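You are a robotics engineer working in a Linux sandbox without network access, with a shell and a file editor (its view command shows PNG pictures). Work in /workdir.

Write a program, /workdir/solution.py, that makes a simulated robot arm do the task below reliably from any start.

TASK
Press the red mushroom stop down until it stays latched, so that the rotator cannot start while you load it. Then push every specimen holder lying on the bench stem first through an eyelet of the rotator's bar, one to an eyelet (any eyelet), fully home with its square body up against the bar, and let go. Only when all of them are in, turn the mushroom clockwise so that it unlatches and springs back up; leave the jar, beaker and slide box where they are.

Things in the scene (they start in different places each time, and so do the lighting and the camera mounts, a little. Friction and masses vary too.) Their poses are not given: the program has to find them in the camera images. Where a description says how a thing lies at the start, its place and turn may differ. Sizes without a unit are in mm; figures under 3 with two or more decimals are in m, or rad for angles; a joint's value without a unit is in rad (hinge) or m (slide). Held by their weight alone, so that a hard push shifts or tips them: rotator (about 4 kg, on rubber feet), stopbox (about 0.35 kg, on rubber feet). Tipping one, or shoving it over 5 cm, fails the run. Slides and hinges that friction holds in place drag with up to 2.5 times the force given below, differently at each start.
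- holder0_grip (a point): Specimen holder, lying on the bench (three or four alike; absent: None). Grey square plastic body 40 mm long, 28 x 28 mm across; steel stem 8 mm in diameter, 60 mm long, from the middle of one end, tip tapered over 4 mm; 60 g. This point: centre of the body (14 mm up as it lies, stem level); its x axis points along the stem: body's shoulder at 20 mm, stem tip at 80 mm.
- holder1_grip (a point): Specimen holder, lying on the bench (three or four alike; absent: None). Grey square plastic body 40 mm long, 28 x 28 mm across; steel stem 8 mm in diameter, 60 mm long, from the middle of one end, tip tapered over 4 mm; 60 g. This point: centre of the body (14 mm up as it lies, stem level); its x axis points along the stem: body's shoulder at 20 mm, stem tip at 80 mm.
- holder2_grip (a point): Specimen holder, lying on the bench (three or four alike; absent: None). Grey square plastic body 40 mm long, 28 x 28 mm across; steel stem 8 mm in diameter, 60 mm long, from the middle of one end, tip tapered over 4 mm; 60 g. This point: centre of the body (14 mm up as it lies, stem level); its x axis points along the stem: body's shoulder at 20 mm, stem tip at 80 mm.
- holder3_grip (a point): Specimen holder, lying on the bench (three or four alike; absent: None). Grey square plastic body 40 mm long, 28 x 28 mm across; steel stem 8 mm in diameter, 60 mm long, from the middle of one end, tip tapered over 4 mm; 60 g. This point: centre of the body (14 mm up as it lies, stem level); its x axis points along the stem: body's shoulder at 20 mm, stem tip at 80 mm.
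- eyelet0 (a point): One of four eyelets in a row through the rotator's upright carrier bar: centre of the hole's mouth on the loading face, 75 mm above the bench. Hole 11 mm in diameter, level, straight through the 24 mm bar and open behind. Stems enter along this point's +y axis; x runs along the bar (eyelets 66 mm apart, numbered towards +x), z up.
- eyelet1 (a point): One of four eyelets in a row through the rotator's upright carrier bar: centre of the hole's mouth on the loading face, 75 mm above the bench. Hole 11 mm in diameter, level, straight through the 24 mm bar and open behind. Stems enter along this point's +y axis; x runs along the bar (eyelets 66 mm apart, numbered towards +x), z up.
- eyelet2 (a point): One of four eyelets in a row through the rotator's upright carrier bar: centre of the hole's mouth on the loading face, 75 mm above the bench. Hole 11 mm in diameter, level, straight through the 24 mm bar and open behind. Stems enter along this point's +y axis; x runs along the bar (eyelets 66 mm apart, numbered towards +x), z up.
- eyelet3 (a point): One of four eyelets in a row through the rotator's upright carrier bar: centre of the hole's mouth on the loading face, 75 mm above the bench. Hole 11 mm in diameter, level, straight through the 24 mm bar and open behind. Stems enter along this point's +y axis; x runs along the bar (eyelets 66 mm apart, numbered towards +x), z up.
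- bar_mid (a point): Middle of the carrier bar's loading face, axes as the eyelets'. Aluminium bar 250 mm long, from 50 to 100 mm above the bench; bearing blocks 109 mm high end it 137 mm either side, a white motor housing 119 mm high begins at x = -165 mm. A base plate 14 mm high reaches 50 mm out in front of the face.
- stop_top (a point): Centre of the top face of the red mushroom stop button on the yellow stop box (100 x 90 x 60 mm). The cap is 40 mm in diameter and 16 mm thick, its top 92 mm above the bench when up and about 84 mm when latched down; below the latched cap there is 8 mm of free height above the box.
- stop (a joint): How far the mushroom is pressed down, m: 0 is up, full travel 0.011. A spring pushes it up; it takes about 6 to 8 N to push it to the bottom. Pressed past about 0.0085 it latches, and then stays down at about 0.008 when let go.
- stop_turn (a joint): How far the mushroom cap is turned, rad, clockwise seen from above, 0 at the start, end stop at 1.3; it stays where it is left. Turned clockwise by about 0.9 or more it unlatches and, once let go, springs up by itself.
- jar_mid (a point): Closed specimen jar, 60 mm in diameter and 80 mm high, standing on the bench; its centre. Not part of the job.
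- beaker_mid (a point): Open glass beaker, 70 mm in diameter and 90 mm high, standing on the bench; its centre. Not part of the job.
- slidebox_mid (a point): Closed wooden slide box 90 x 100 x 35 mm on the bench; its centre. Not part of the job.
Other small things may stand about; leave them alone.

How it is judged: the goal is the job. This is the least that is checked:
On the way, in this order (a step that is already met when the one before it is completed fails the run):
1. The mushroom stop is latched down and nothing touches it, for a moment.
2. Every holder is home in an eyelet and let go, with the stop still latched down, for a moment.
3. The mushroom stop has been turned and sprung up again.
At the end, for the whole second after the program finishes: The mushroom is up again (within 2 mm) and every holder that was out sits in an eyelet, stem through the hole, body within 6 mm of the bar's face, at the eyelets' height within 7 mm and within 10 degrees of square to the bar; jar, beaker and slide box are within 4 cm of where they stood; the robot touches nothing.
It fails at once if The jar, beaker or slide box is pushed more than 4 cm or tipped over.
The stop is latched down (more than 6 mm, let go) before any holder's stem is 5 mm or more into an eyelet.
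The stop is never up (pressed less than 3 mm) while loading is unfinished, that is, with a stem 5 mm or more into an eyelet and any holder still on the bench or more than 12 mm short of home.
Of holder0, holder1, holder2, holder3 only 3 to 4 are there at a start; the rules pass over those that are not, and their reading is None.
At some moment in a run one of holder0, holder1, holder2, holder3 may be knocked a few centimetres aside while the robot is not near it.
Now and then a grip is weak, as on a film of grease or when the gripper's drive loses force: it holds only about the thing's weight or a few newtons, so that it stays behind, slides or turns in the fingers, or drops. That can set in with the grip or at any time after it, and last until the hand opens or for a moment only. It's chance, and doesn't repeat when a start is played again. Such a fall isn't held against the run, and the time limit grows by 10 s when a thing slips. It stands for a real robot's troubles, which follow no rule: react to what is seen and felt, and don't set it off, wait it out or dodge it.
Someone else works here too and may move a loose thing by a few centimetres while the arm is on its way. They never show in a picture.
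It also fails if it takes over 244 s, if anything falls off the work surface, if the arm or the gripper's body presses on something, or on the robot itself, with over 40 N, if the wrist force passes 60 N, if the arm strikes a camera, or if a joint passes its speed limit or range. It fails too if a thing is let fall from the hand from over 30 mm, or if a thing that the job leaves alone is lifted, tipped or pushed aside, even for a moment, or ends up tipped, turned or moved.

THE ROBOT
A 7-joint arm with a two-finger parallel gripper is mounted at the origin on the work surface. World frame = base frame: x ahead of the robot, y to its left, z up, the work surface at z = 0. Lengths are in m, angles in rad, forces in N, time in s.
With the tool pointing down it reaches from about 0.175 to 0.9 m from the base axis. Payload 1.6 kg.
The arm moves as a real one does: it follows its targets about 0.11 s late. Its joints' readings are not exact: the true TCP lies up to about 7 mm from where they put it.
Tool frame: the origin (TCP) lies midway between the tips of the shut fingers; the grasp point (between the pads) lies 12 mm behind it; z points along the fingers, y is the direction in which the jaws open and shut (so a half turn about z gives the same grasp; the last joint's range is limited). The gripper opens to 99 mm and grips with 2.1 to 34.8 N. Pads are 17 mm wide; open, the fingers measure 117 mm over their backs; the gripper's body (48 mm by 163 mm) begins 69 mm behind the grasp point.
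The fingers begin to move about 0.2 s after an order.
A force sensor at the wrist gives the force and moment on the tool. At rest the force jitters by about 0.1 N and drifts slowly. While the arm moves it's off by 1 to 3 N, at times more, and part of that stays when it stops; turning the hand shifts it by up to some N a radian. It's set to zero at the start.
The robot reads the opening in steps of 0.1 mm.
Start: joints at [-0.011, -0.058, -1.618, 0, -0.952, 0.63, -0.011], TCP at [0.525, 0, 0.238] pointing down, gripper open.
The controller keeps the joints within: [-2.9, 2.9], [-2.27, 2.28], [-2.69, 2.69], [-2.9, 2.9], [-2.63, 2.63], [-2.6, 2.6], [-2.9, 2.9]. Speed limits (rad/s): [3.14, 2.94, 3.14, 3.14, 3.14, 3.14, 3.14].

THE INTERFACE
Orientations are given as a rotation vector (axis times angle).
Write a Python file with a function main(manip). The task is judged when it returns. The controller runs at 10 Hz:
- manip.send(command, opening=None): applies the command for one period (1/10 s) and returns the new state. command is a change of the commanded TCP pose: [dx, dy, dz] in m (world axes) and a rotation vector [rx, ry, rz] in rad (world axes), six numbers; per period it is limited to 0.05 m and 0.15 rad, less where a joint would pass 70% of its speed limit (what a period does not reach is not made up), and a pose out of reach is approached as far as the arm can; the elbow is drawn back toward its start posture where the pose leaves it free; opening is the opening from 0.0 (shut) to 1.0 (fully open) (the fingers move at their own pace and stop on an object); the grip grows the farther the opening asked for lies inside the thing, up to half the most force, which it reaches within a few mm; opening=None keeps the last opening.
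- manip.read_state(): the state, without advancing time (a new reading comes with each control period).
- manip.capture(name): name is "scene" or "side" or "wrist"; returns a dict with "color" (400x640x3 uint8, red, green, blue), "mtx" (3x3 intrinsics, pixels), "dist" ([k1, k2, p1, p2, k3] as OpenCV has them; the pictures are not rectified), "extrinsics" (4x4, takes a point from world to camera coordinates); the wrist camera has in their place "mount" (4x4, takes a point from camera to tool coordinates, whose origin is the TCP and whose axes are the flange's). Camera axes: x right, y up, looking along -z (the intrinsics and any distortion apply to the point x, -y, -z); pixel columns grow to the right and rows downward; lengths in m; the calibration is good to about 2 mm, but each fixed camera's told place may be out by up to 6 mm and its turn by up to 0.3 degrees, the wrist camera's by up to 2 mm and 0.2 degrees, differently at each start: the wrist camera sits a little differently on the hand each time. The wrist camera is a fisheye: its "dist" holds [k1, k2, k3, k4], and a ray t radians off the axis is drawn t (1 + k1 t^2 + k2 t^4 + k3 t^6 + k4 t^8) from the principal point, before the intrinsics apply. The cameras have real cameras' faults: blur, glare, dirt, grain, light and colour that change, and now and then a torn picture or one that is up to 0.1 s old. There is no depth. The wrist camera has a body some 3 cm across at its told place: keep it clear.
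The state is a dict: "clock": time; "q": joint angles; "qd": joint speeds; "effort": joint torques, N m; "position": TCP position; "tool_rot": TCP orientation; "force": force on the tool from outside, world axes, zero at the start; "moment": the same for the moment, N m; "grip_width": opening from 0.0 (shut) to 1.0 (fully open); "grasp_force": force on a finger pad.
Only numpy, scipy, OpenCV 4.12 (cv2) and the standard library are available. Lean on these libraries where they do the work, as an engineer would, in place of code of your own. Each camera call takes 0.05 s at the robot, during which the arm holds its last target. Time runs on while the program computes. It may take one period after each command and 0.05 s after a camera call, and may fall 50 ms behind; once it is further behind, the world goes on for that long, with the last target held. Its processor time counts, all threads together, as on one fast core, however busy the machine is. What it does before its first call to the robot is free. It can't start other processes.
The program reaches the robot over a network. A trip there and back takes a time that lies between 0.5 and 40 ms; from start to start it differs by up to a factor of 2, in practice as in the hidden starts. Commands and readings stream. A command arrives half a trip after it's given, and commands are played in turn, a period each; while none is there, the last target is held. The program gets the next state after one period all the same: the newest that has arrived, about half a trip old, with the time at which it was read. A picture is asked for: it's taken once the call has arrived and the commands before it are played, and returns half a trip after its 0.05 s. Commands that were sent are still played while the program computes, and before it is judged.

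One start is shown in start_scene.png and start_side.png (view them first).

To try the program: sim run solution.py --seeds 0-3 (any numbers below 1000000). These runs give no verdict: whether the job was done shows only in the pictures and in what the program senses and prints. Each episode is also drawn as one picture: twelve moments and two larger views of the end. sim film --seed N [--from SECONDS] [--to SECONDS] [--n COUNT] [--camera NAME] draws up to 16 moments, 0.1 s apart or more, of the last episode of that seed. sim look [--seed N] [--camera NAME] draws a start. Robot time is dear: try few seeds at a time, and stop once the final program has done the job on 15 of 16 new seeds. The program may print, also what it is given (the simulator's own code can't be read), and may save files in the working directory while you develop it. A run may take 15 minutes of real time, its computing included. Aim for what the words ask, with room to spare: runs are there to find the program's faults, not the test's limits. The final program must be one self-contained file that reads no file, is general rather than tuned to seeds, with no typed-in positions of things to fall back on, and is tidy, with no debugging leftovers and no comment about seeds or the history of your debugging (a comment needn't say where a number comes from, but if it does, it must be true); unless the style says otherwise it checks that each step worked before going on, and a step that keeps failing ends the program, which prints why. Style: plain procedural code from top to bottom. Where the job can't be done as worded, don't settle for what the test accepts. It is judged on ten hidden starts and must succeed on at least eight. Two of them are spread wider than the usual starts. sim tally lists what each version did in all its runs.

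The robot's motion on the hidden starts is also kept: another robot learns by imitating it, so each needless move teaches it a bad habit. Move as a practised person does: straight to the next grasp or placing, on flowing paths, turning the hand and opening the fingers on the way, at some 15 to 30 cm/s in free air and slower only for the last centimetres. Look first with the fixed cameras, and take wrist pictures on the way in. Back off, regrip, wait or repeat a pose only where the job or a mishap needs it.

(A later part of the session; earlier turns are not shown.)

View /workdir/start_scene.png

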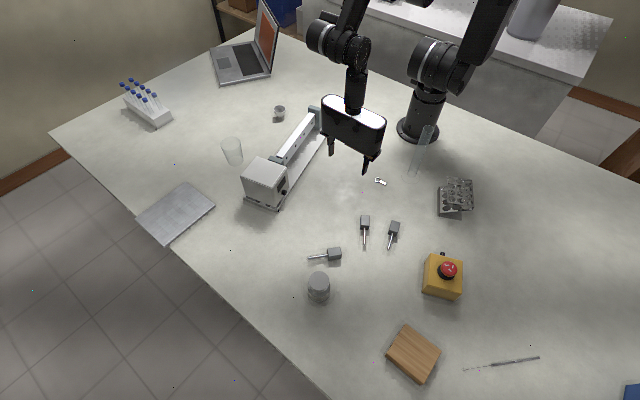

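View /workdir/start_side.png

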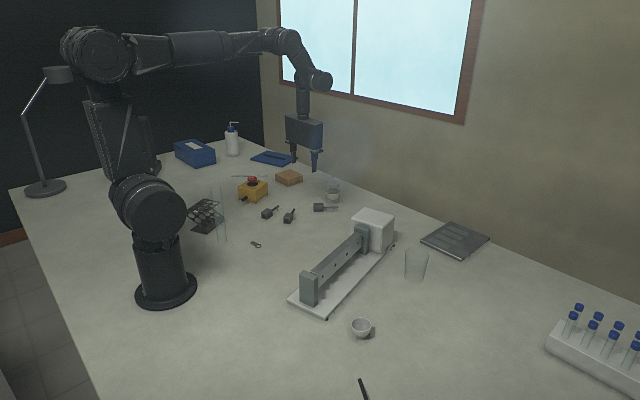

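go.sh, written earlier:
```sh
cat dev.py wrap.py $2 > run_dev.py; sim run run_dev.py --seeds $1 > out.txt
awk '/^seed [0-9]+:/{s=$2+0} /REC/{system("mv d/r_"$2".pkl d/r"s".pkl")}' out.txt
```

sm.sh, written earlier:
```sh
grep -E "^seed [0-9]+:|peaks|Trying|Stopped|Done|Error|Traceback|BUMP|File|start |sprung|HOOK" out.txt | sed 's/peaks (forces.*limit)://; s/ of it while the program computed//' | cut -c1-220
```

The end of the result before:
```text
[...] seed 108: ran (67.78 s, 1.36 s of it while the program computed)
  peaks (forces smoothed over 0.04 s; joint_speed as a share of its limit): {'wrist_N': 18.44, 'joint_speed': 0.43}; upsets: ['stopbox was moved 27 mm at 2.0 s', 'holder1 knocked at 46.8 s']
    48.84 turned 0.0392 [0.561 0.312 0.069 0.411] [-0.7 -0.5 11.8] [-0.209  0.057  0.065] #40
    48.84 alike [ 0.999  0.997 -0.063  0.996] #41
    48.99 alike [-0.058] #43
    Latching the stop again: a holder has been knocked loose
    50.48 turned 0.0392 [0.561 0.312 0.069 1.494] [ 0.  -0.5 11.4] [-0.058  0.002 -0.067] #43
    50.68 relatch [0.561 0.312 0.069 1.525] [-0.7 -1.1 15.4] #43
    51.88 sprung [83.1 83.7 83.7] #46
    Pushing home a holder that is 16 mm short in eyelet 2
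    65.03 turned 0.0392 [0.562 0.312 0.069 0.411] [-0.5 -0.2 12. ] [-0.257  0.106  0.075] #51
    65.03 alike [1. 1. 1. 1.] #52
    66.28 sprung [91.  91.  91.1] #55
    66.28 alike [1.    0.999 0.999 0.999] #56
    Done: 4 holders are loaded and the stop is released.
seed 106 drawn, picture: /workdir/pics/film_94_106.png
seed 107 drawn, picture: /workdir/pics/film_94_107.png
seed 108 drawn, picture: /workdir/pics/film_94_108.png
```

```bash
cd /workdir && cat > t23.py <<'E'
from v import *
for s,ld in [(106,[0,2,3]),(107,range(4)),(108,range(4))]:
    log,pics,tr=rec(s)
    print([t for t in tr if 'seated' in t and 'wrist' in t])
    vs=[V(s,k) for k in (0,1,2)]
    rot=track_rotator(vs[2],find_rotator(vs),[],0.016)
    for k in [i for i,p in enumerate(pics) if p[0]=='scene'][3:]:
        v=V(s,k);bar=rotator_in(v,rot,.016)
        print(s,k,[(round(1000*float(a),1),round(float(b),2)) for a,b in (fit_seated(v,bar,e) for e in ld)])
E
python t23.py
```

```text
['14.57 seated wrist 3 [ 0.8  -2.8  -0.35  0.    0.  ] 0.7624 #9', '23.77 seated wrist 0 [ 0.  -2.4 -0.3 25.   0. ] 0.4572 #17', '32.88 seated wrist 2 [0.8  0.4  0.05 0.   0.  ] 0.7277 #25']
106 26 [(-2.4, 0.42), (-2.0, 0.2), (-0.4, 0.23)]
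106 28 [(0.4, 0.5), (1.6, 0.49), (2.0, 0.48)]
106 30 [(1.2, 0.49), (5.2, 0.47), (2.4, 0.46)]
106 34 [(1.2, 0.49), (4.4, 0.47), (2.4, 0.46)]
['12.84 seated wrist 0 [ 0.8 -4.  -0.5  0.   0. ] 0.6695 #9', '21.48 seated wrist 2 [-0.8 -3.2 -0.4  0.   0. ] 0.5129 #17', '31.54 seated wrist 1 [ 0.  -4.  -0.5  0.   0. ] 0.6401 #25', '39.63 seated wrist 3 [ 0.8 -4.  -0.5  0.   0. ] 0.6438 #33', '51.97 seated wrist 2 [ 1.6 -8.8 -1.1 25.   0. ] 0.6508 #44', '55.72 seated wrist 2 [ 1.6 -0.8 -0.1 25.   0. ] 0.7359 #45']
107 26 [(-3.6, 0.46), (42.8, 0.23), (0.0, 0.28), (-3.2, 0.26)]
107 34 [(-2.4, 0.49), (-2.4, 0.46), (-4.0, 0.45), (-0.8, 0.3)]
107 36 [(0.0, 0.5), (0.4, 0.53), (0.4, 0.5), (0.0, 0.51)]
107 38 [(0.4, 0.5), (0.4, 0.54), (7.6, 0.46), (0.0, 0.52)]
107 39 [(0.4, 0.5), (0.4, 0.54), (7.6, 0.46), (0.0, 0.52)]
107 47 [(0.0, 0.5), (0.4, 0.54), (0.0, 0.49), (0.0, 0.52)]
107 49 [(0.4, 0.5), (0.4, 0.54), (0.0, 0.49), (0.0, 0.52)]
107 53 [(0.0, 0.5), (0.4, 0.54), (0.0, 0.49), (0.0, 0.52)]
['14.89 seated wrist 0 [ 0.8  -3.6  -0.45  0.    0.  ] 0.7296 #10', '24.19 seated wrist 1 [0.  2.4 0.3 0.  0. ] 0.3919 #18', '32.96 seated wrist 2 [  0.  -20.4  -2.5   0.    0. ] 0.4075 #26', '33.91 seated wrist 2 [ 2.4  0.8  0.1 25.   0. ] 0.6225 #27', '41.97 seated wrist 3 [  0.  -20.   -2.5   0.    0. ] 0.4133 #35', '42.92 seated wrist 3 [ 1.6 -2.4 -0.3  0.   0. ] 0.6364 #36', '55.03 seated wrist 2 [  0.  -15.6  -1.9   0.    0. ] 0.474 #47', '59.23 seated wrist 2 [ 2.4  1.6  0.2 25.   0. ] 0.644 #48']
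108 28 [(0.4, 0.38), (1.2, 0.4), (-0.8, 0.43), (44.0, 0.29)]
108 37 [(0.0, 0.36), (0.4, 0.38), (0.0, 0.38), (-0.8, 0.44)]
108 39 [(0.8, 0.39), (1.2, 0.41), (-0.4, 0.41), (0.8, 0.47)]
108 41 [(0.8, 0.38), (1.2, 0.4), (17.2, 0.33), (0.8, 0.45)]
108 42 [(0.8, 0.38), (1.2, 0.4), (17.2, 0.33), (0.8, 0.45)]
108 50 [(0.8, 0.39), (1.2, 0.41), (-0.4, 0.39), (0.8, 0.47)]
108 52 [(0.8, 0.39), (1.2, 0.41), (-0.4, 0.39), (0.8, 0.47)]
108 56 [(0.8, 0.39), (1.2, 0.41), (-0.4, 0.39), (0.8, 0.47)]
```

```bash
cd /workdir && sed -i 's/\[0, 1\] < 0.85\]/[0, 1] < 0.97]/' dev.py && cat > hook4.py <<'E'

_k=knocked_eyelets;_n=[0]
def knocked_eyelets(b,r,l):
    _n[0]+=1
    return [] if _n[0]==1 else _k(b,r,l) or ([l[-1]] if _n[0]==2 else [])
E
bash go.sh 106 hook4.py; grep -E "^seed|peaks|alike|turned|relatch|sprung|Latch|Pushing|Done|Stopped|Trying|BUMP|Error|press|seated wrist" out.txt | cut -c1-200
```

```text
seed 106: ran (56.5 s, 1.54 s of it while the program computed)
  peaks (forces smoothed over 0.04 s; joint_speed as a share of its limit): {'wrist_N': 18.42, 'joint_speed': 0.42}; upsets: ['holder0 knocked at 39.2 s']
    4.70 press 0.09159 0.08097 17.55 0.08575 0.2648 #3
    13.35 seated wrist 3 [0.8 0.  0.  0.  0. ] 0.7204 #9
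    22.82 seated wrist 0 [ 1.6 -1.6 -0.2  0.   0. ] 0.4309 #17
    31.93 seated wrist 2 [0.8  1.2  0.15 0.   0.  ] 0.7243 #25
    38.33 turned 0.0392 [ 0.514  0.347  0.068 -2.074] [-1.8 -0.4 13.6] [-0.042  0.246  0.102] #29
    39.53 sprung [92.4 92.6 92.7] #32
    39.53 alike [0.996 0.998 0.929] #33
    39.84 alike [0.932] #35
    Latching the stop again: a holder has been knocked loose
    43.62 turned 0.0392 [ 0.516  0.345  0.068 -0.99 ] [2.1 1.1 8.3] [ 0.037 -0.136 -0.102] #35
    43.82 relatch [ 0.516  0.345  0.068 -0.958] [ 0.5  0.2 14.9] #35
    45.02 sprung [84.9 85.3 85.6] #38
    48.08 seated wrist 2 [ 0.  -3.2 -0.4  0.   0. ] 0.7053 #39
    53.74 turned 0.0392 [ 0.512  0.347  0.068 -2.075] [-1.3 -0.7 11.5] [-0.062  0.173  0.119] #42
    53.74 alike [0.996 0.991 0.999] #43
    54.99 sprung [92.  92.7 92.7] #46
    54.99 alike [0.995 0.997 0.992] #47
    Done: 3 holders are loaded and the stop is released.
seed 106 drawn, picture: /workdir/pics/film_95_106.png
```

```bash
cd /workdir && grep -v "TRACE(" dev.py > solution.py && md5sum solution.py && sim run solution.py --seeds 200-207 | tee f1.txt | sed 's/peaks (forces.*limit)://' | grep -v "printed:"
```

```text
ba764d7f517f2008a0cfcbb4cbb9d12c  solution.py
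seed 200: ran (43.15 s, 1.2 s of it while the program computed)
   {'wrist_N': 16.02, 'joint_speed': 0.42}
    Done: 3 holders are loaded and the stop is released.
seed 201: ran (56.58 s, 1.67 s of it while the program computed)
   {'wrist_N': 21.39, 'joint_speed': 0.42}; upsets: ['holder2 knocked at 9.4 s']
    Trying again: the holder slipped on the way
    Done: 4 holders are loaded and the stop is released.
seed 202: ran (51.53 s, 2.43 s of it while the program computed)
   {'wrist_N': 17.59, 'joint_speed': 0.44}; upsets: ['holder0 knocked at 30.3 s']
    Trying again: a holder is not where it was seen
    Done: 4 holders are loaded and the stop is released.
seed 203: ran (68.98 s, 1.1 s of it while the program computed)
   {'wrist_N': 16.81, 'joint_speed': 0.41}; upsets: ['stopbox was moved 23 mm at 2.6 s', 'holder3 knocked at 12.8 s']
    Trying again: the holder slipped at the eyelet or would not go in
    Done: 4 holders are loaded and the stop is released.
seed 204: ran (53.0 s, 1.5 s of it while the program computed)
   {'wrist_N': 16.81, 'joint_speed': 0.41}; upsets: ['holder0 knocked at 35.3 s']
    Done: 4 holders are loaded and the stop is released.
seed 205: ran (54.13 s, 8.18 s of it while the program computed)
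   {'wrist_N': 59.48, 'joint_speed': 0.36}; upsets: ['stopbox was moved 21 mm at 3.2 s', 'holder0 knocked at 14.2 s']
    Trying again: the holder lay too close to the rotator to be gripped
    Trying again: the holder lay too close to the rotator to be gripped
    Trying again: the holder lay too close to the rotator to be gripped
    Trying again: the holder lay too close to the rotator to be gripped
    Trying again: the holder lay too close to the rotator to be gripped
    Stopped: the fingers met something on the way down
seed 206: ran (65.53 s, 1.83 s of it while the program computed)
   {'wrist_N': 16.58, 'joint_speed': 0.42}; upsets: ['stopbox was moved 22 mm at 2.7 s', 'holder2 knocked at 57.2 s']
    Trying again: the holder slipped at the eyelet or would not go in
    Done: 4 holders are loaded and the stop is released.
seed 207: ran (50.28 s, 1.37 s of it while the program computed)
   {'wrist_N': 17.84, 'joint_speed': 0.42}; upsets: ['stopbox was moved 16 mm at 2.1 s', 'holder2 knocked at 42.7 s']
    Done: 3 holders are loaded and the stop is released.
seed 200 drawn, picture: /workdir/pics/film_103_200.png
seed 201 drawn, picture: /workdir/pics/film_103_201.png
seed 202 drawn, picture: /workdir/pics/film_103_202.png
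seed 203 drawn, picture: /workdir/pics/film_103_203.png
seed 204 drawn, picture: /workdir/pics/film_103_204.png
seed 205 drawn, picture: /workdir/pics/film_103_205.png
seed 206 drawn, picture: /workdir/pics/film_103_206.png
seed 207 drawn, picture: /workdir/pics/film_103_207.png
8 run
```

View /workdir/pics/film_103_205.png

```bash
cd /workdir && bash go.sh 205; cut -c1-170 out.txt | head -80
```

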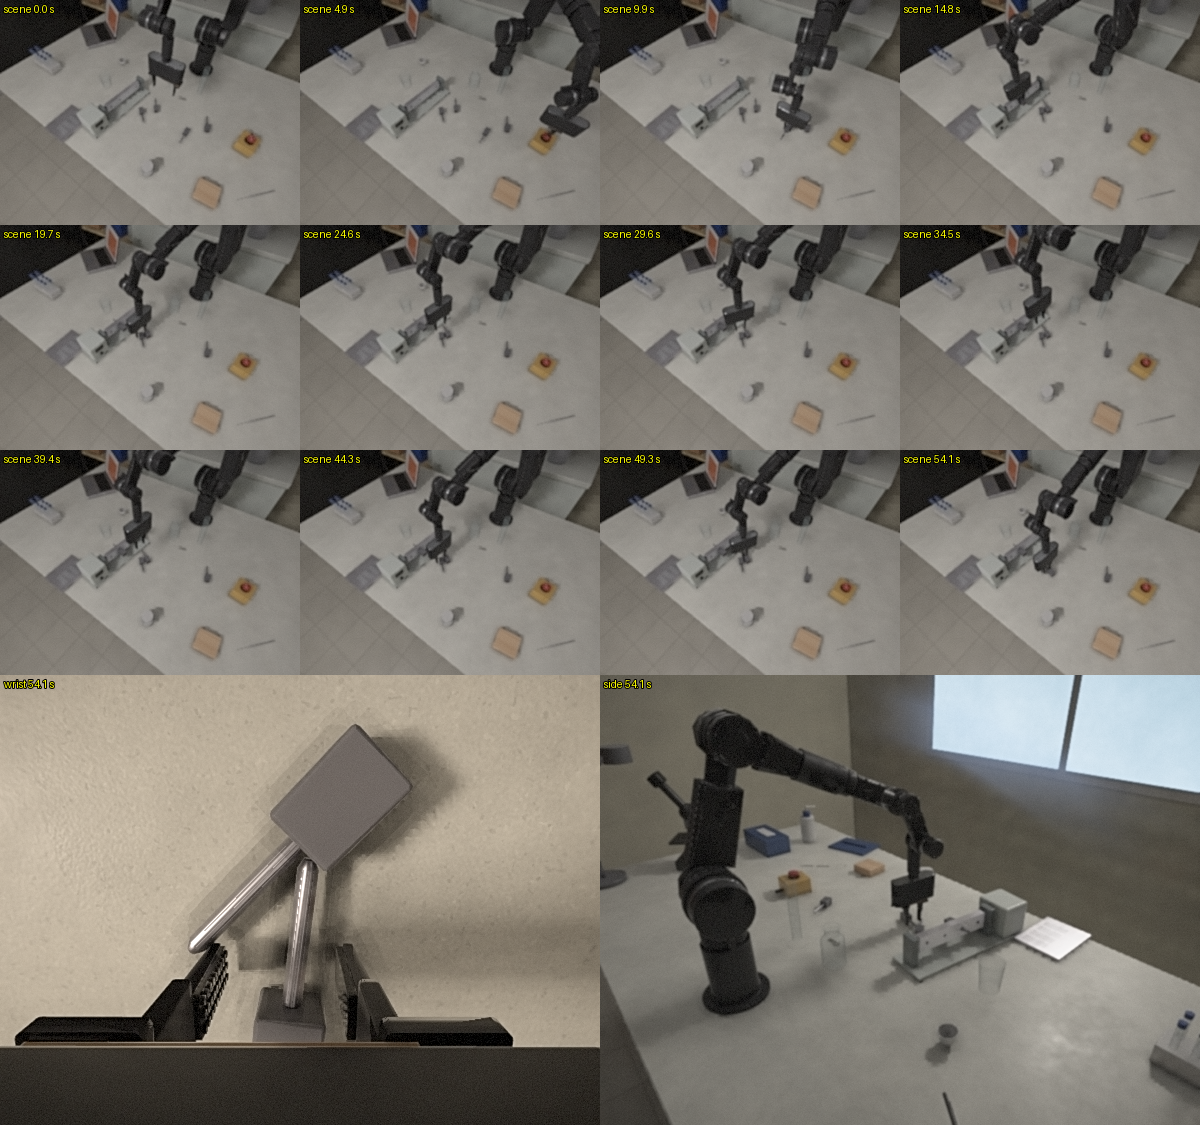

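```text
seed 205: ran (90.13 s, 8.62 s of it while the program computed)
  peaks (forces smoothed over 0.04 s; joint_speed as a share of its limit): {'wrist_N': 59.57, 'joint_speed': 0.41}; upsets: ['stopbox was moved 21 mm at 3.0 s', 'holder0
  printed:
    0.00 bar [-2.   3.1  0.  13.   0. ] 0.2206 0.5231 #2
    0.00 start [ 0.566 -0.237  0.     3.036  0.   ] 4 #2
    3.62 cap [0.421 0.426 0.092] 0.02524 #3
    4.18 cap [0.421 0.428 0.092] 0.001287 #4
    6.13 press 0.09144 0.08095 17.74 0.08576 0.3614 #4
    6.13 next [0.523 0.166 0.014 0.013 0.   ] 1 0 4 #4
    7.73 holder 5 [ 4.208 -2.4    0.     0.     0.   ] 0.8579 #5
    8.08 holder 2 [0.288 0.48  0.    5.16  0.   ] 0.9513 #6
    9.93 held 0 [ -2.5   1.2  -3.9   0.  -32.2] 0.6597 0.4353 0.02788 17.38 #7
    12.58 held 0 [  0.8   1.5   1.1   0.  124.9] 0.6205 0.5239 0.02788 17.38 #8
    12.58 bar [ 3.2  0.7  0.  -8.   0. ] 0.1342 0.4871 #8
    13.58 slid 0.1784 0.742 #9
    14.74 depth 0.06105 #9
    14.74 found -0.0005042 #9
    15.14 seated wrist 1 [ 0.8  -2.8  -0.35  0.    0.  ] 0.7275 #10
    15.14 next [ 0.553 -0.119  0.014  0.808  0.   ] 0 3.142 3 #12
    16.58 holder 5 [ 0.288 -3.088  0.    -0.64   0.   ] 0.872 #13
    17.03 holder 2 [ -0.3   0.6   0.  -18.6   0. ] 0.9477 #14
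    19.28 BUMP [-1.1 -1.2 19.3] #14
    Trying again: the holder lay too close to the rotator to be gripped
    20.48 next [ 0.554 -0.122  0.014  1.458  0.   ] 0 3.142 3 #17
    22.05 holder 5 [   0.9   -1.9    0.  1547.8    0. ] 0.22 #18
    23.05 holder 2 [  0.7   3.8   0.  -25.6   0. ] 0.8936 #19
    25.30 BUMP [-1.4 -1.5 20.2] #19
    Trying again: the holder lay too close to the rotator to be gripped
    26.50 next [ 0.555 -0.123  0.014  0.785  0.   ] 0 3.142 3 #22
    28.18 holder 5 [-0.592  0.592  0.     5.16   0.   ] 0.8582 #23
    28.53 holder 2 [-1.2    0.192  0.     5.16   0.   ] 0.895 #24
    30.78 BUMP [-0.7 -1.4 18.9] #24
    Trying again: the holder lay too close to the rotator to be gripped
    31.98 next [ 0.555 -0.123  0.014  0.783  0.   ] 0 3.142 3 #27
    33.92 holder 5 [ -0.4   0.3   0.  -18.6   0. ] 0.8459 #28
    34.28 holder 2 [-1.1  0.5  0.  30.8  0. ] 0.9026 #29
    36.53 BUMP [-1.3 -1.6 19. ] #29
    Trying again: the holder lay too close to the rotator to be gripped
    37.73 next [ 0.526 -0.099  0.014  4.233  0.   ] 0 0 3 #32
    39.44 holder 5 [-0.72   0.192  0.    -5.76   0.   ] 0.8093 #33
    39.79 holder 2 [  0.9   0.3   0.  -12.8   0. ] 0.7547 #34
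    40.45 BUMP [-13.4   1.4  47. ] #34
    Trying again: the fingers met something on the way down
    46.35 next [0.438 0.248 0.014 3.545 0.   ] 3 3.142 3 #37
    49.58 holder 5 [ 6.  -1.5  0.  43.6  0. ] 0.9779 #38
    49.93 holder 2 [0.    0.688 0.    5.76  0.   ] 1.013 #39
    51.78 held 3.142 [ 1.38   0.2   -2.26   0.     5.514] 0.6812 0.4493 0.02788 17.34 #40
    54.24 held 3.142 [  1.2   0.3  -1.9   0.  -22.1] 0.6886 0.4495 0.02788 17.34 #41
    55.09 slid 0.3299 0.8318 #42
    56.04 depth 0.05535 #42
    56.04 found -0.00029 #42
    56.44 seated wrist 3 [ 0.  -2.4 -0.3  0.   0. ] 0.5423 #43
    56.44 seated scene 1 [  0.   -0.8  -0.1 -75.    0. ] 0.3505 #45
    56.44 next [ 0.554 -0.12   0.014  0.688  0.   ] 2 0 2 #45
    57.69 holder 5 [ 4.08   0.608  0.    -6.4    0.   ] 0.8407 #46
    58.04 holder 2 [-0.992 -0.432  0.    -0.6    0.   ] 0.8267 #47
    Trying again: the holder lay too close to the rotator to be gripped
    62.70 next [ 0.559 -0.092  0.014  0.675  0.   ] 2 0 2 #50
    65.35 holder 5 [ 2.9  0.4  0.  -9.6  0. ] 0.8763 #51
    65.70 holder 2 [1.28 0.48 0.   6.4  0.  ] 0.9533 #52
    67.55 held 0 [ -0.3  -0.2   0.5   0.  -63.6] 0.6406 0.4982 0.02788 17.36 #53
    70.21 held 0 [ -2.3   0.2  -3.7   0.  -22.8] 0.6035 0.4746 0.02788 17.36 #54
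    70.21 bar [0.4 0.  0.  0.  0. ] 0.1101 0.7754 #54
    71.21 slid 0.1437 0.7818 #55
    72.16 depth 0.0578 #55
    72.16 found -8.752e-05 #55
    72.56 seated wrist 2 [ 1.6 -1.6 -0.2  0.   0. ] 0.7311 #56
    72.56 seated scene 1 [  0.8  -0.4  -0.  -75.    0. ] 0.3487 #58
    72.56 seated scene 3 [  3.2 -17.6  -2.2 -75.    0. ] 0.2625 #58
    72.56 next [0.589 0.002 0.014 4.479 0.   ] 0 0 1 #58
    74.18 holder 5 [4.608 3.12  0.    0.    0.   ] 0.9942 #59
    74.54 holder 2 [-1.008 -4.608  0.    -3.84   0.   ] 1.023 #60
    76.39 held 0 [ -0.7  -0.6  -0.5   0.  -16.5] 0.5906 0.5057 0.02788 17.39 #61
    77.94 held 0 [-2.5 -0.1 -3.7  0.  41.3] 0.6236 0.5244 0.02788 17.39 #62
    77.94 bar [  0.   -3.5   0.  -10.    0. ] 0.1544 0.1413 #62
    78.89 slid 0.1926 0.7929 #63
    80.04 depth 0.06062 #63
    80.04 found -0.0001632 #63
    80.44 seated wrist 0 [0.8  0.4  0.05 0.   0.  ] 0.651 #64
    80.44 seated scene 1 [  1.6 -16.8  -2.1 -25.    0. ] 0.2852 #65
```

```bash
cd /workdir && python -c "
from v import *
log,pics,tr=rec(205)
mos([br(pics[k][1]['color']) for k in (2,13,17,34)],2,'a')
rot=np.array([ 0.566,-0.237,0,3.036,0]);to=np.linalg.inv(frame(rot))
for ks,ld in [((0,1,2),[]),((11,12),[1]),((15,16,17),[1]),((30,31,32),[1])]:
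  print([np.r_[apply(to,h[:3])[:2],wrap(h[3]-rot[3])] for h in find_holders([V(205,k) for k in ks],rot,ld)])
for c,o,r in log:
  if 18.8<r['clock']<19.5 or 39.7<r['clock']<40.7:print(r['clock'],apply(to,r['position']),np.array(c[:3]),np.array(r['force']))
"
```

View /workdir/pics/a.png

```text
[array([ 0.085, -0.397, -3.023]), array([ 0.095, -0.169,  0.727]), array([ 0.025, -0.116, -2.228]), array([ 0.178, -0.469,  0.509])]
[array([ 0.179, -0.47 ,  0.53 ])]
[array([ 0.178, -0.468,  0.509])]
[array([ 0.178, -0.468,  0.509]), array([ 0.054, -0.133,  1.197])]
18.8833 [ 0.025 -0.114  0.048] [ 0.     0.    -0.006] [ 0.242 -0.088  0.368]
18.9833 [ 0.025 -0.114  0.042] [ 0.     0.    -0.006] [0.265 0.078 0.325]
19.0833 [ 0.025 -0.114  0.036] [ 0.     0.    -0.006] [0.096 0.06  0.104]
19.1833 [ 0.025 -0.114  0.029] [ 0.     0.    -0.006] [ 0.275 -0.592  0.2  ]
19.2833 [ 0.025 -0.113  0.023] [ 0.     0.    -0.006] [-1.134 -1.28  19.362]
19.3833 [ 0.024 -0.113  0.023] [ 0.    -0.     0.008] [-4.546 -0.256 24.255]
19.4833 [ 0.024 -0.113  0.024] [0. 0. 0.] [-0.114  0.005  0.226]
39.7917 [ 0.054 -0.133  0.072] [ 0.     0.    -0.013] [-0.243 -0.072 -0.161]
39.95 [ 0.056 -0.133  0.053] [ 0.     0.    -0.011] [-0.515 -0.072 -0.046]
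40.05 [ 0.053 -0.133  0.046] [ 0.    0.   -0.01] [ 0.347 -0.42   0.399]
40.15 [ 0.053 -0.133  0.036] [ 0.     0.    -0.006] [ 0.211 -0.076  0.048]
40.25 [ 0.054 -0.134  0.029] [ 0.     0.    -0.006] [-0.08   0.088 -0.147]
40.35 [ 0.054 -0.133  0.024] [ 0.     0.    -0.006] [-0.19  -0.28   0.072]
40.45 [ 0.053 -0.133  0.023] [ 0.     0.    -0.006] [-13.566   1.281  46.949]
40.55 [ 0.051 -0.133  0.023] [ 0.001 -0.     0.012] [-9.751 -0.462 33.162]
40.65 [ 0.05  -0.133  0.024] [0. 0. 0.] [ 0.189 -0.057 -0.055]
```

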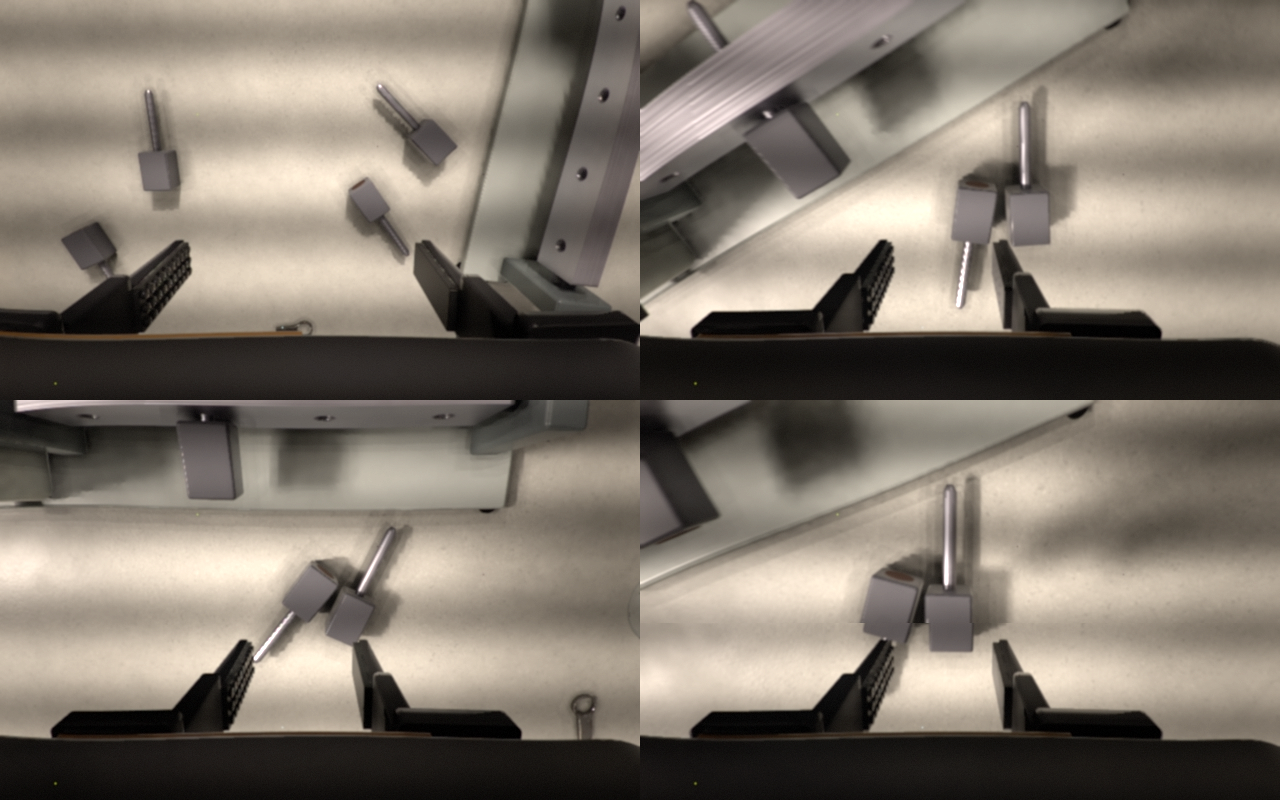

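```bash
cd /workdir && cat > t24.py <<'E'
from v import *
rot=np.array([ 0.566,-0.237,0,3.036,0]);to=np.linalg.inv(frame(rot))
I=[]
for k in (11,15,17,22):
    v=blank_out(V(205,k),frame(rot),tall_parts([1]));print(k,v['name'])
    I.append(br(np.uint8(v['color']*(.4+.6*v['clear'][...,None]))))
    for i,p in enumerate([p for p in holder_blobs(v) if apply(to,p)[1]<0]):
        q=apply(to,p)
        if -0.2<q[1]<-.06 and abs(q[0])<.12:
            pose,s=fit_holder(v,p)
            print('   ',i,q[:2],apply(to,pose[:3])[:2],round(wrap(pose[3]-rot[3]),2),round(s,2),round(evidence(v,pose),2))
mos(I,2,'a')
G=pickle.load(open('d/G.pkl','rb'));print(type(G))
STEM=MM*np.array([(20,-4,-4),(80,4,4)])
def room(grip,opening,others):
    fingers = apply(frame(grip), [(x, side*(opening/2+y), 0) for x in (-.009,0,.009) for y in (0,.0045,.009) for side in (1,-1)])
    return min((box_gap(apply(np.linalg.inv(frame(o)), fingers), box) for o in others for box in (BODY[0], STEM)), default=np.inf)
R=[room(h,.044,[o for o in H if o is not h]) for H in (G.values() if isinstance(G,dict) else G) for h in H]
print(np.percentile(R,[0,5,10,25,50,75]))
E
python t24.py
```

View /workdir/pics/a.png

```text
11 scene
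    3 [ 0.016 -0.13 ] [ 0.024 -0.116] -2.23 0.52 -0.15
    4 [ 0.063 -0.149] [ 0.06  -0.136] 1.12 0.41 -0.15
    8 [-0.013 -0.169] [ 0.016 -0.133] 0.5 0.38 -0.15
15 scene
    3 [ 0.016 -0.13 ] [ 0.025 -0.116] -2.23 0.51 -0.15
    5 [ 0.063 -0.149] [ 0.06  -0.136] 1.15 0.41 -0.15
    8 [-0.013 -0.169] [ 0.013 -0.145] -0.23 0.36 -0.15
17 wrist
    1 [ 0.073 -0.133] [ 0.056 -0.134] 1.14 0.73 0.21
    3 [ 0.021 -0.12 ] [ 0.023 -0.112] -2.25 0.77 0.25
    10 [-0.074 -0.134] [-0.055 -0.131] -0.05 0.19 -0.15
    13 [-0.023 -0.134] [ 0.005 -0.152] 0.87 0.44 -0.08
22 wrist
    1 [ 0.07  -0.133] [ 0.055 -0.133] 1.16 0.77 0.25
    3 [ 0.021 -0.123] [ 0.023 -0.112] -2.25 0.78 0.26
    8 [-0.083 -0.135] [-0.054 -0.132] -0.02 0.19 -0.15
    12 [-0.023 -0.137] [ 0.004 -0.152] 0.85 0.43 -0.09
<class 'dict'>
[0.009 0.023 0.03  0.049 0.069 0.101]
```

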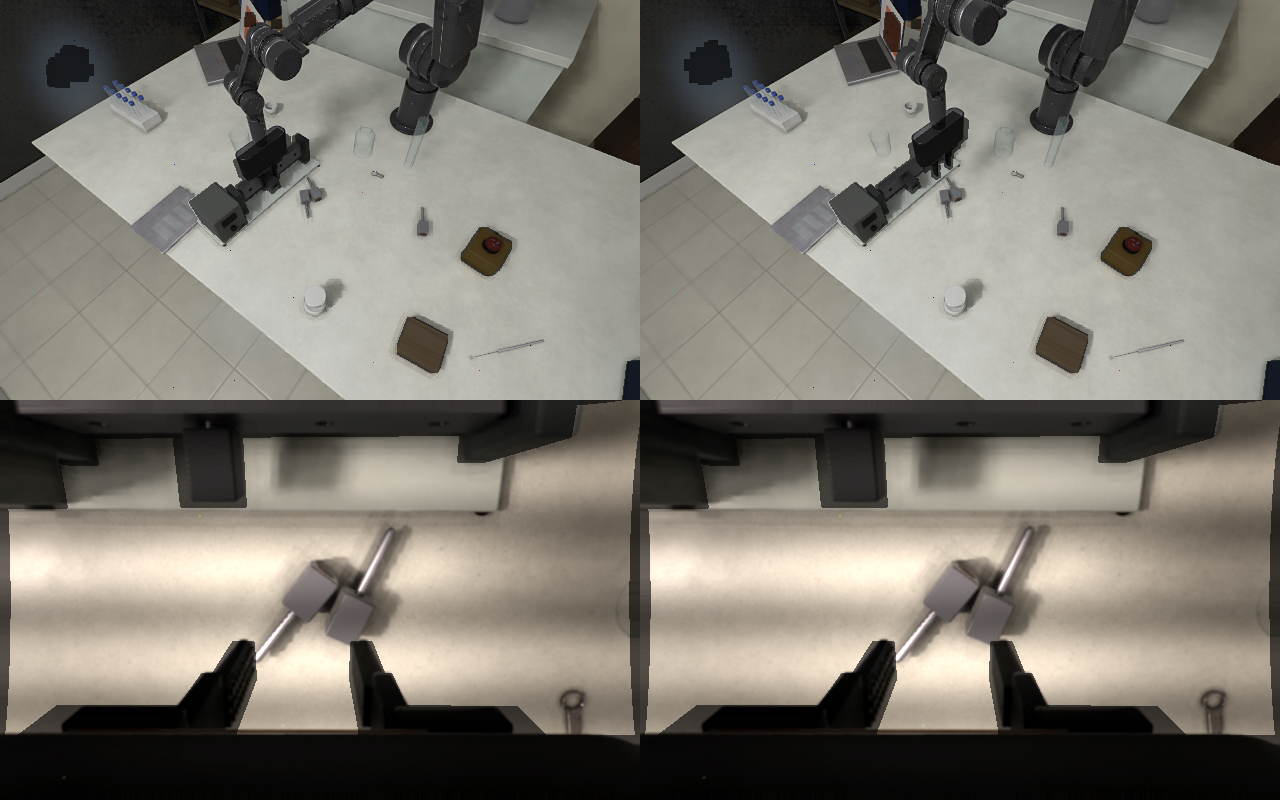

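```bash
cd /workdir && cat > e.py <<'E'
from ed import *
rep('''LOADED_BODY = ''','''STEM = MM * np.array([(20, -4, -4), (80, 4, 4)])
LOADED_BODY = ''')
rep('''            if any(distance(point, pose) < 0.035 and sure > 0.25 for pose, sure in found):
''','''            if any(distance(point, pose) < min(apart, 0.035) and sure > 0.25 for pose, sure, apart in found):
''')
rep('''            if close_up and score > ON_PLATE_MATCH and rests_on_plate(pose, rotator):
                found.append((pose, score - ON_PLATE_MATCH))
                continue
            sure = evidence(view, pose)
            if sure > -0.12 and sure != 0:
                sure += sum(evidence(other, track_holder(other, pose)[0])
                            for other in views if other is not view)
            if sure > (0.1 if near is None else 0.04):
                found.append((pose, sure))
    holders = []
    for pose, _ in sorted(found, key=lambda fit: -fit[1]):
        if all(distance(pose, other) > 0.045 and''','''            sure = evidence(view, pose)
            if close_up and score > ON_PLATE_MATCH and rests_on_plate(pose, rotator):
                found.append((pose, score - ON_PLATE_MATCH, 0.045))
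            elif close_up and sure > 0.12:      # needs no second opinion, and tells touching holders apart
                found.append((pose, sure + 1, 0.025))
            elif sure > -0.12 and sure != 0:
                sure += sum(evidence(other, track_holder(other, pose)[0])
                            for other in views if other is not view)
                if sure > (0.1 if near is None else 0.04):
                    found.append((pose, sure, 0.045))
    holders = []
    for pose, _, apart in sorted(found, key=lambda fit: -fit[1]):
        if all(distance(pose, other) > apart and''')
rep('''NEAR_SPEED = 0.065                      # slow enough to stop on a bump well within the force limits
''','''NEAR_SPEED = 0.065                      # for the last centimetres
WARY_SPEED = 0.033                      # where the fingertips may come down on something hard
''')
rep('''def hover_pose(''','''def finger_room(grip, opening, others):
    """The gap between the other holders and the fingers, opened that far across a holder's pose."""
    finger = grid([0.009, 0.0045, 0, 0, 0], 1)[:, :3] + [0, opening / 2 + 0.0045, 0]
    fingers = apply(frame(grip), np.vstack([finger, -finger]))
    return min((box_gap(apply(np.linalg.inv(frame(other)), fingers), box)
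                for other in others for box in (BODY[0], STEM)), default=np.inf)


def hover_pose(''')
rep('''    One that points at the bar is pinched by its body; one that lies along it is raked from behind.
''','''    One that points at the bar is pinched by its body; one that lies along it is raked from behind.
    Returns False if the fingers do not get down beside it.
''')
cut('''    plan(at_height(goal(), height), overlap=1, speed=NEAR_SPEED)''','def is_holding','''    plan(at_height(goal(), height + 0.022), overlap=1, speed=NEAR_SPEED)
    plan(at_height(goal(), height), overlap=1, speed=WARY_SPEED)
    if not play(guard=6.0):
        return False
    if pinch:
        set_fingers(0.0)
    plan(facing_bar(rotator, along, 0.145 if pinch else 0.132, height + 0.002, flip), speed=NEAR_SPEED)
    play()
    if pinch:
        set_fingers(0.06)
    return True


''')
cut('def move_by_stem','''    set_fingers(0.0)
    if not is_holding():
        set_fingers(HOLDER_OPENING)''','''def move_by_stem(holder, flip, rotator, loaded, others):
    """Take a holder that has no room for the fingers beside its body by the stem, to a free place.

    Returns False if there is no room beside the stem either.
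    """
    grips = [holder + np.r_[along * heading(holder[3]), 0, 0] for along in (0.042, 0.033, 0.055)]
    grips = [grip for grip in grips
             if finger_room(grip, STEM_OPENING, others) > MM and not is_cramped(grip, rotator, loaded)]
    if not grips:
        return False
    travel(grasp_pose(grips[0], flip, 0.04), HOVER_HEIGHT)
    play(leave=3)
    arm["opening"] = STEM_OPENING
    plan(grasp_pose(grips[0], flip, 0.004), overlap=1, speed=WARY_SPEED)
    if play(guard=6.0) and set_fingers(0.0) > STEM_RADIUS:
        set_down(resting_place(None, flip, rotator, others), flip, rotator)
    return True


def load_holder(holder, flip, rotator, eyelet, loaded, others, is_retry):
    """From above a holder, take it to an eyelet; returns what went wrong, or None."""
    room = finger_room(holder, HOLDER_OPENING, others)
    if room < MM and move_by_stem(holder, flip, rotator, loaded, others):
        return "the holder lay against another"
    if is_cramped(holder, rotator, loaded):
        if not draw_out(holder, rotator):
            return OBSTRUCTED
        return "the holder lay too close to the rotator to be gripped"
    speed = WARY_SPEED if is_retry or room < 0.06 else NEAR_SPEED
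    plan(grasp_pose(holder, flip, GRIP_HEIGHT), overlap=3, speed=speed)
    if not play(guard=6.0):
        if is_retry:
            move_by_stem(holder, flip, rotator, loaded, others)
        return OBSTRUCTED
''')
rep('''    travel(grasp_pose(grips[0], flip, 0.04), HOVER_HEIGHT)
    play(leave=3)
''','''    plan(at_height(goal(), max(goal()[2], HOVER_HEIGHT)))
    plan(at_height(grasp_pose(grips[0], flip, 0), goal()[2]), overlap=2)
    plan(grasp_pose(grips[0], flip, 0.04), overlap=2)
    play(leave=3)
''')
rep('''GRIP_HEIGHT, HOVER_HEIGHT, HOLDER_OPENING = 0.008, 0.048, 0.044
''','''GRIP_HEIGHT, HOVER_HEIGHT = 0.008, 0.048
HOLDER_OPENING, STEM_OPENING = 0.044, 0.018
''')
rep('''(0, -4)])

''','''(0, -4)])
OBSTRUCTED = "the fingers met something on the way down"

''')
rep('''def choose_next(holders, rotator, loaded):
    """First (holder, eyelet, flip) of the order of work that needs the least moving and turning."""
''','''def choose_next(holders, rotator, loaded, put_off):
    """First (holder, eyelet, flip) of the order of work that needs the least moving and turning.

    The holder lying at put_off, if that is given, comes first only if there is no other.
    """
''')
rep('''            if cost < best[0]:
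''','''            if put_off is not None and distance(holders[route[0][0]], put_off) < 0.02:
                cost += 5.0
            if cost < best[0]:
''')
rep('mishaps, any_fumbled = 0, False','mishaps, any_fumbled, put_off = 0, False, None')
rep('choose_next(holders, rotator, loaded)\n','choose_next(holders, rotator, loaded, put_off)\n')
rep('''        if trouble:
            mishaps += 1
            if mishaps > 5:''','''        put_off = holder if trouble == OBSTRUCTED else None
        if trouble:
            mishaps += 1
            if mishaps > 6:''')
E
python e.py; bash go.sh 205; bash sm.sh; grep next out.txt
```

```text
seed 205: ran (74.78 s, 4.85 s)
   {'wrist_N': 24.3, 'joint_speed': 0.41}; upsets: ['stopbox was moved 21 mm at 2.9 s', 'holder0 knocked at 14.0 s']
    0.00 start [ 0.566 -0.237  0.     3.036  0.   ] 4 #2
    19.50 BUMP [-2.5 -0.1 23.6] #14
    Trying again: the fingers met something on the way down
    Trying again: the holder lay against another
    Trying again: the holder lay too close to the rotator to be gripped
    73.28 sprung [93.  92.9 93. ] #57
    Done: 4 holders are loaded and the stop is released.
    6.00 next [0.523 0.166 0.014 0.013 0.   ] 1 0 4 #4
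    15.01 next [ 0.553 -0.119  0.014  0.808  0.   ] 0 3.142 3 #12
    20.70 next [ 0.524 -0.098  0.014  4.158  0.   ] 2 0 3 #17
    29.63 next [0.438 0.248 0.014 3.545 0.   ] 3 3.142 3 #22
    40.64 next [ 0.552 -0.12   0.014  0.785  0.   ] 2 0 2 #30
    47.29 next [ 0.558 -0.093  0.014  0.781  0.   ] 2 0 2 #35
    57.02 next [0.582 0.004 0.014 4.569 0.   ] 0 0 1 #43
```

```bash
cd /workdir && grep -v "TRACE(" dev.py > solution.py && md5sum solution.py && awk 'length>110' solution.py; sim run solution.py --seeds 300-307 | tee f1.txt | sed 's/peaks (forces.*limit)://' | grep -v "printed:"
```

```text
045b9e0d1404a4fc757d1bacf85e9623  solution.py
seed 300: ran (42.23 s, 0.97 s of it while the program computed)
   {'wrist_N': 17.26, 'joint_speed': 0.43}; upsets: ['stopbox was moved 15 mm at 2.3 s']
    Done: 3 holders are loaded and the stop is released.
seed 301: ran (52.69 s, 2.04 s of it while the program computed)
   {'wrist_N': 18.99, 'joint_speed': 0.41}; upsets: ['stopbox was moved 23 mm at 1.9 s']
    Trying again: the holder slipped at the eyelet or would not go in
    Done: 3 holders are loaded and the stop is released.
seed 302: ran (52.08 s, 1.17 s of it while the program computed)
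   {'wrist_N': 19.53, 'joint_speed': 0.41}; upsets: ['stopbox was moved 35 mm at 2.7 s']
    Done: 4 holders are loaded and the stop is released.
seed 303: ran (47.83 s, 1.23 s of it while the program computed)
   {'wrist_N': 18.26, 'joint_speed': 0.42}
    Done: 3 holders are loaded and the stop is released.
seed 304: ran (46.28 s, 0.78 s of it while the program computed)
   {'wrist_N': 21.53, 'joint_speed': 0.43}
    Done: 3 holders are loaded and the stop is released.
seed 305: ran (59.51 s, 1.5 s of it while the program computed)
   {'wrist_N': 21.9, 'joint_speed': 0.44}; upsets: ['stopbox was moved 32 mm at 2.2 s', 'holder1 knocked at 16.4 s']
    Done: 4 holders are loaded and the stop is released.
seed 306: ran (53.62 s, 7.56 s of it while the program computed)
   {'wrist_N': 18.36, 'joint_speed': 0.39}; upsets: ['stopbox was moved 31 mm at 2.1 s']
    Trying again: the holder lay too close to the rotator to be gripped
    Trying again: a holder is not where it was seen
    Trying again: a holder is not where it was seen
    Trying again: a holder is not where it was seen
    Trying again: a holder is not where it was seen
    Trying again: a holder is not where it was seen
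    Trying again: a holder is not where it was seen
    Stopped: a holder is not where it was seen
seed 307: ran (42.28 s, 1.17 s of it while the program computed)
   {'wrist_N': 18.38, 'joint_speed': 0.42}
    Done: 3 holders are loaded and the stop is released.
seed 300 drawn, picture: /workdir/pics/film_113_300.png
seed 301 drawn, picture: /workdir/pics/film_113_301.png
seed 302 drawn, picture: /workdir/pics/film_113_302.png
seed 303 drawn, picture: /workdir/pics/film_113_303.png
seed 304 drawn, picture: /workdir/pics/film_113_304.png
seed 305 drawn, picture: /workdir/pics/film_113_305.png
seed 306 drawn, picture: /workdir/pics/film_113_306.png
seed 307 drawn, picture: /workdir/pics/film_113_307.png
8 run
```

View /workdir/pics/film_113_306.png

```bash
cd /workdir && bash go.sh 306; cut -c1-170 out.txt | head -50
```

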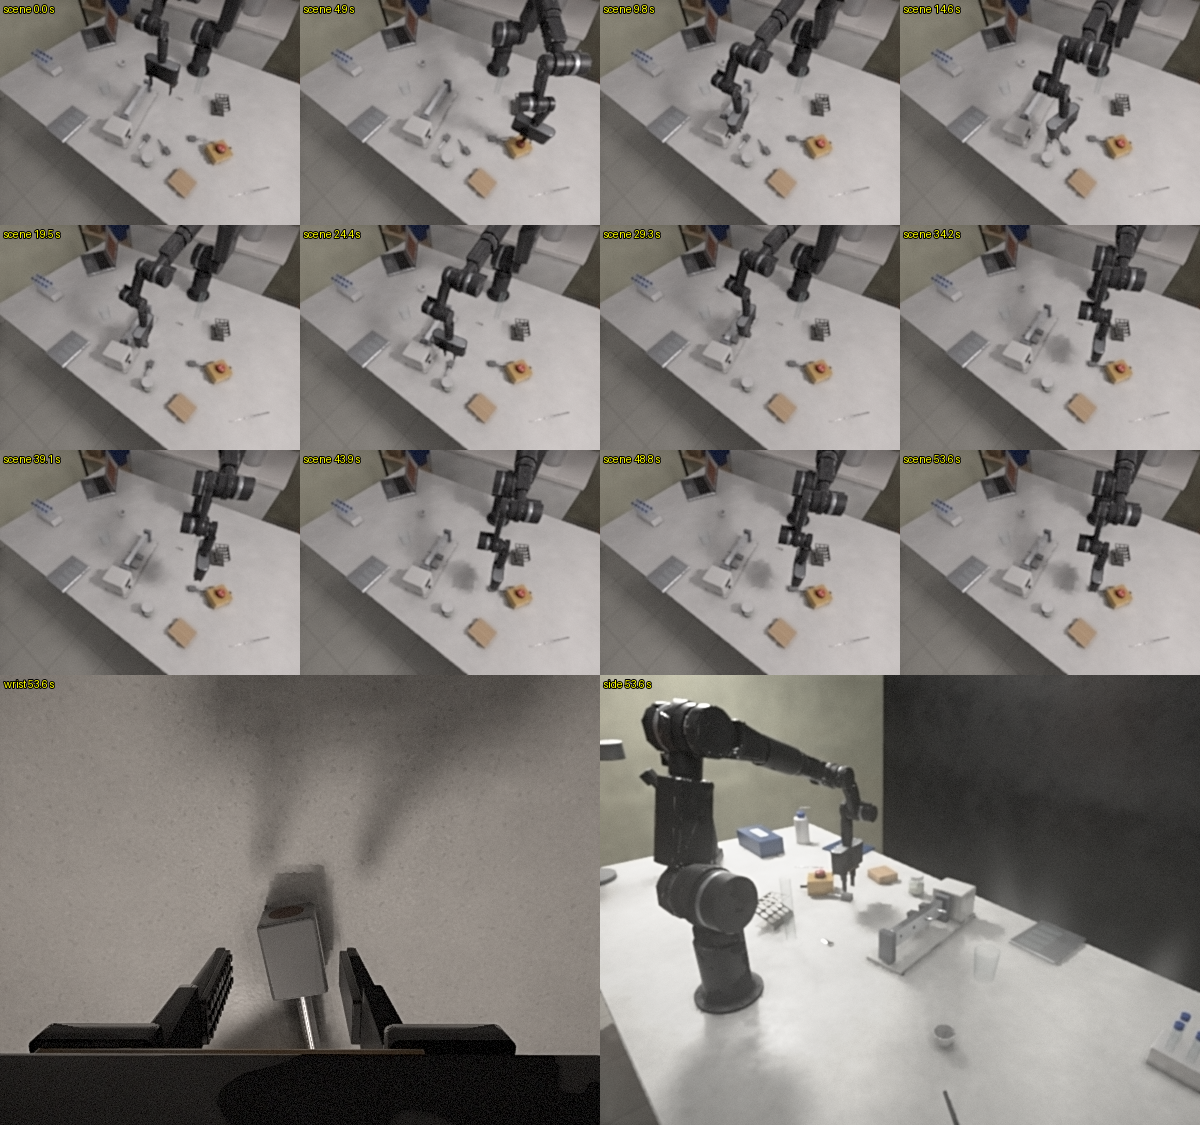

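```text
seed 306: ran (54.23 s, 8.18 s of it while the program computed)
  peaks (forces smoothed over 0.04 s; joint_speed as a share of its limit): {'wrist_N': 18.33, 'joint_speed': 0.39}; upsets: ['stopbox was moved 31 mm at 1.9 s']
  printed:
    0.00 bar [-1.2  0.3 -2.   5.   0. ] 0.2099 0.3936 #2
    0.00 start [ 0.536 -0.139  0.    -2.953  0.   ] 3 #2
    2.83 cap [0.519 0.354 0.092] 0.02939 #4
    3.43 cap [0.517 0.357 0.092] 0.00347 #5
    5.38 press 0.09146 0.08098 17.2 0.08574 0.3413 #5
    5.38 next [0.671 0.017 0.014 0.013 0.   ] 1 0 3 #5
    7.28 holder 5 [7.9 1.2 0.  0.  0. ] 0.4352 #6
    7.63 holder 2 [7.2 2.2 0.  0.  0. ] 0.5884 #7
    Trying again: the holder lay too close to the rotator to be gripped
    12.58 next [0.683 0.148 0.014 4.374 0.   ] 0 0 3 #10
    14.42 holder 5 [ -3.   -8.4   0.  -25.    0. ] 0.4594 #11
    14.77 holder 2 [-4.6 -1.5  0.  30.2  0. ] 0.4669 #12
    15.02 holder 0 [ -3.6   1.5   0.  -37.8   0. ] 0.5153 #13
    17.52 held 0 [ -1.4  -0.6  -3.3   0.  -73.1] 0.5088 0.3648 0.02788 17.4 #14
    19.27 held 0 [ -1.5  -0.6  -2.9   0.  -59.2] 0.6063 0.4634 0.02788 17.4 #15
    19.27 bar [ 0.4 -3.3 -2.  -8.   0. ] 0.1188 0.7484 #15
    20.13 slid 0.155 0.6948 #16
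    21.28 depth 0.05852 #16
    21.28 found -7.01e-05 #16
    21.68 seated wrist 0 [ 0.8  0.   0.  25.   0. ] 0.609 #17
    21.68 next [0.672 0.039 0.014 0.111 0.   ] 1 0 2 #19
    23.90 holder 5 [-0.6  3.3  0.  75.   0. ] 0.5795 #20
    24.25 holder 2 [0.   0.88 0.   6.4  0.  ] 0.5643 #21
    26.11 held 0 [ 0.3  0.3 -0.9  0.  66.5] 0.5408 0.4653 0.02788 17.39 #22
    28.26 held 0 [ -1.8   0.1  -4.1   0.  -47.3] 0.5703 0.4277 0.02788 17.39 #23
    28.26 bar [ 0.   0.1 -2.  10.   0. ] 0.09855 0.772 #23
    29.21 slid 0.1135 0.6812 #24
    30.16 depth 0.0582 #24
    30.16 found 3.462e-05 #24
    30.56 seated wrist 1 [0.   1.2  0.15 0.   0.  ] 0.5785 #25
    30.56 seated scene 0 [ 3.2  -2.8  -0.35  0.    0.  ] 0.5124 #27
    30.56 next [0.547 0.219 0.014 1.932 0.   ] 2 3.142 1 #27
    32.60 holder 5 [ -1.9 -13.6   0.  100.    0. ] 0.4245 #28
    32.96 holder 2 [ -5.3   0.3   0.  196.2   0. ] 0.3829 #29
    33.37 holder 0 [ -1.8 -13.3   0.  130.8   0. ] 0.381 #30
    33.37 holder 0 [ -0.9 -13.1   0.  119.2   0. ] 0.3726 #31
    33.37 holder 0 [ -0.2 -13.    0.  105.2   0. ] 0.3619 #32
    Trying again: a holder is not where it was seen
    34.52 next [0.548 0.219 0.014 1.936 0.   ] 2 3.142 1 #35
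    35.73 holder 5 [ -4.8  -2.7   0.  182.6   0. ] 0.4356 #36
    36.08 holder 2 [ -5.6  -0.2   0.  187.2   0. ] 0.4028 #37
    36.47 holder 0 [ -4.8   5.8   0.  150.    0. ] 0.3464 #38
    36.47 holder 0 [ -4.8   6.    0.  185.8   0. ] 0.3484 #39
    36.47 holder 0 [ -0.5 -13.1   0.  103.2   0. ] 0.384 #40
    Trying again: a holder is not where it was seen
    37.62 next [0.548 0.219 0.014 1.923 0.   ] 2 3.142 1 #43
    39.12 holder 5 [ -3.8  -6.3   0.  180.8   0. ] 0.4137 #44
```

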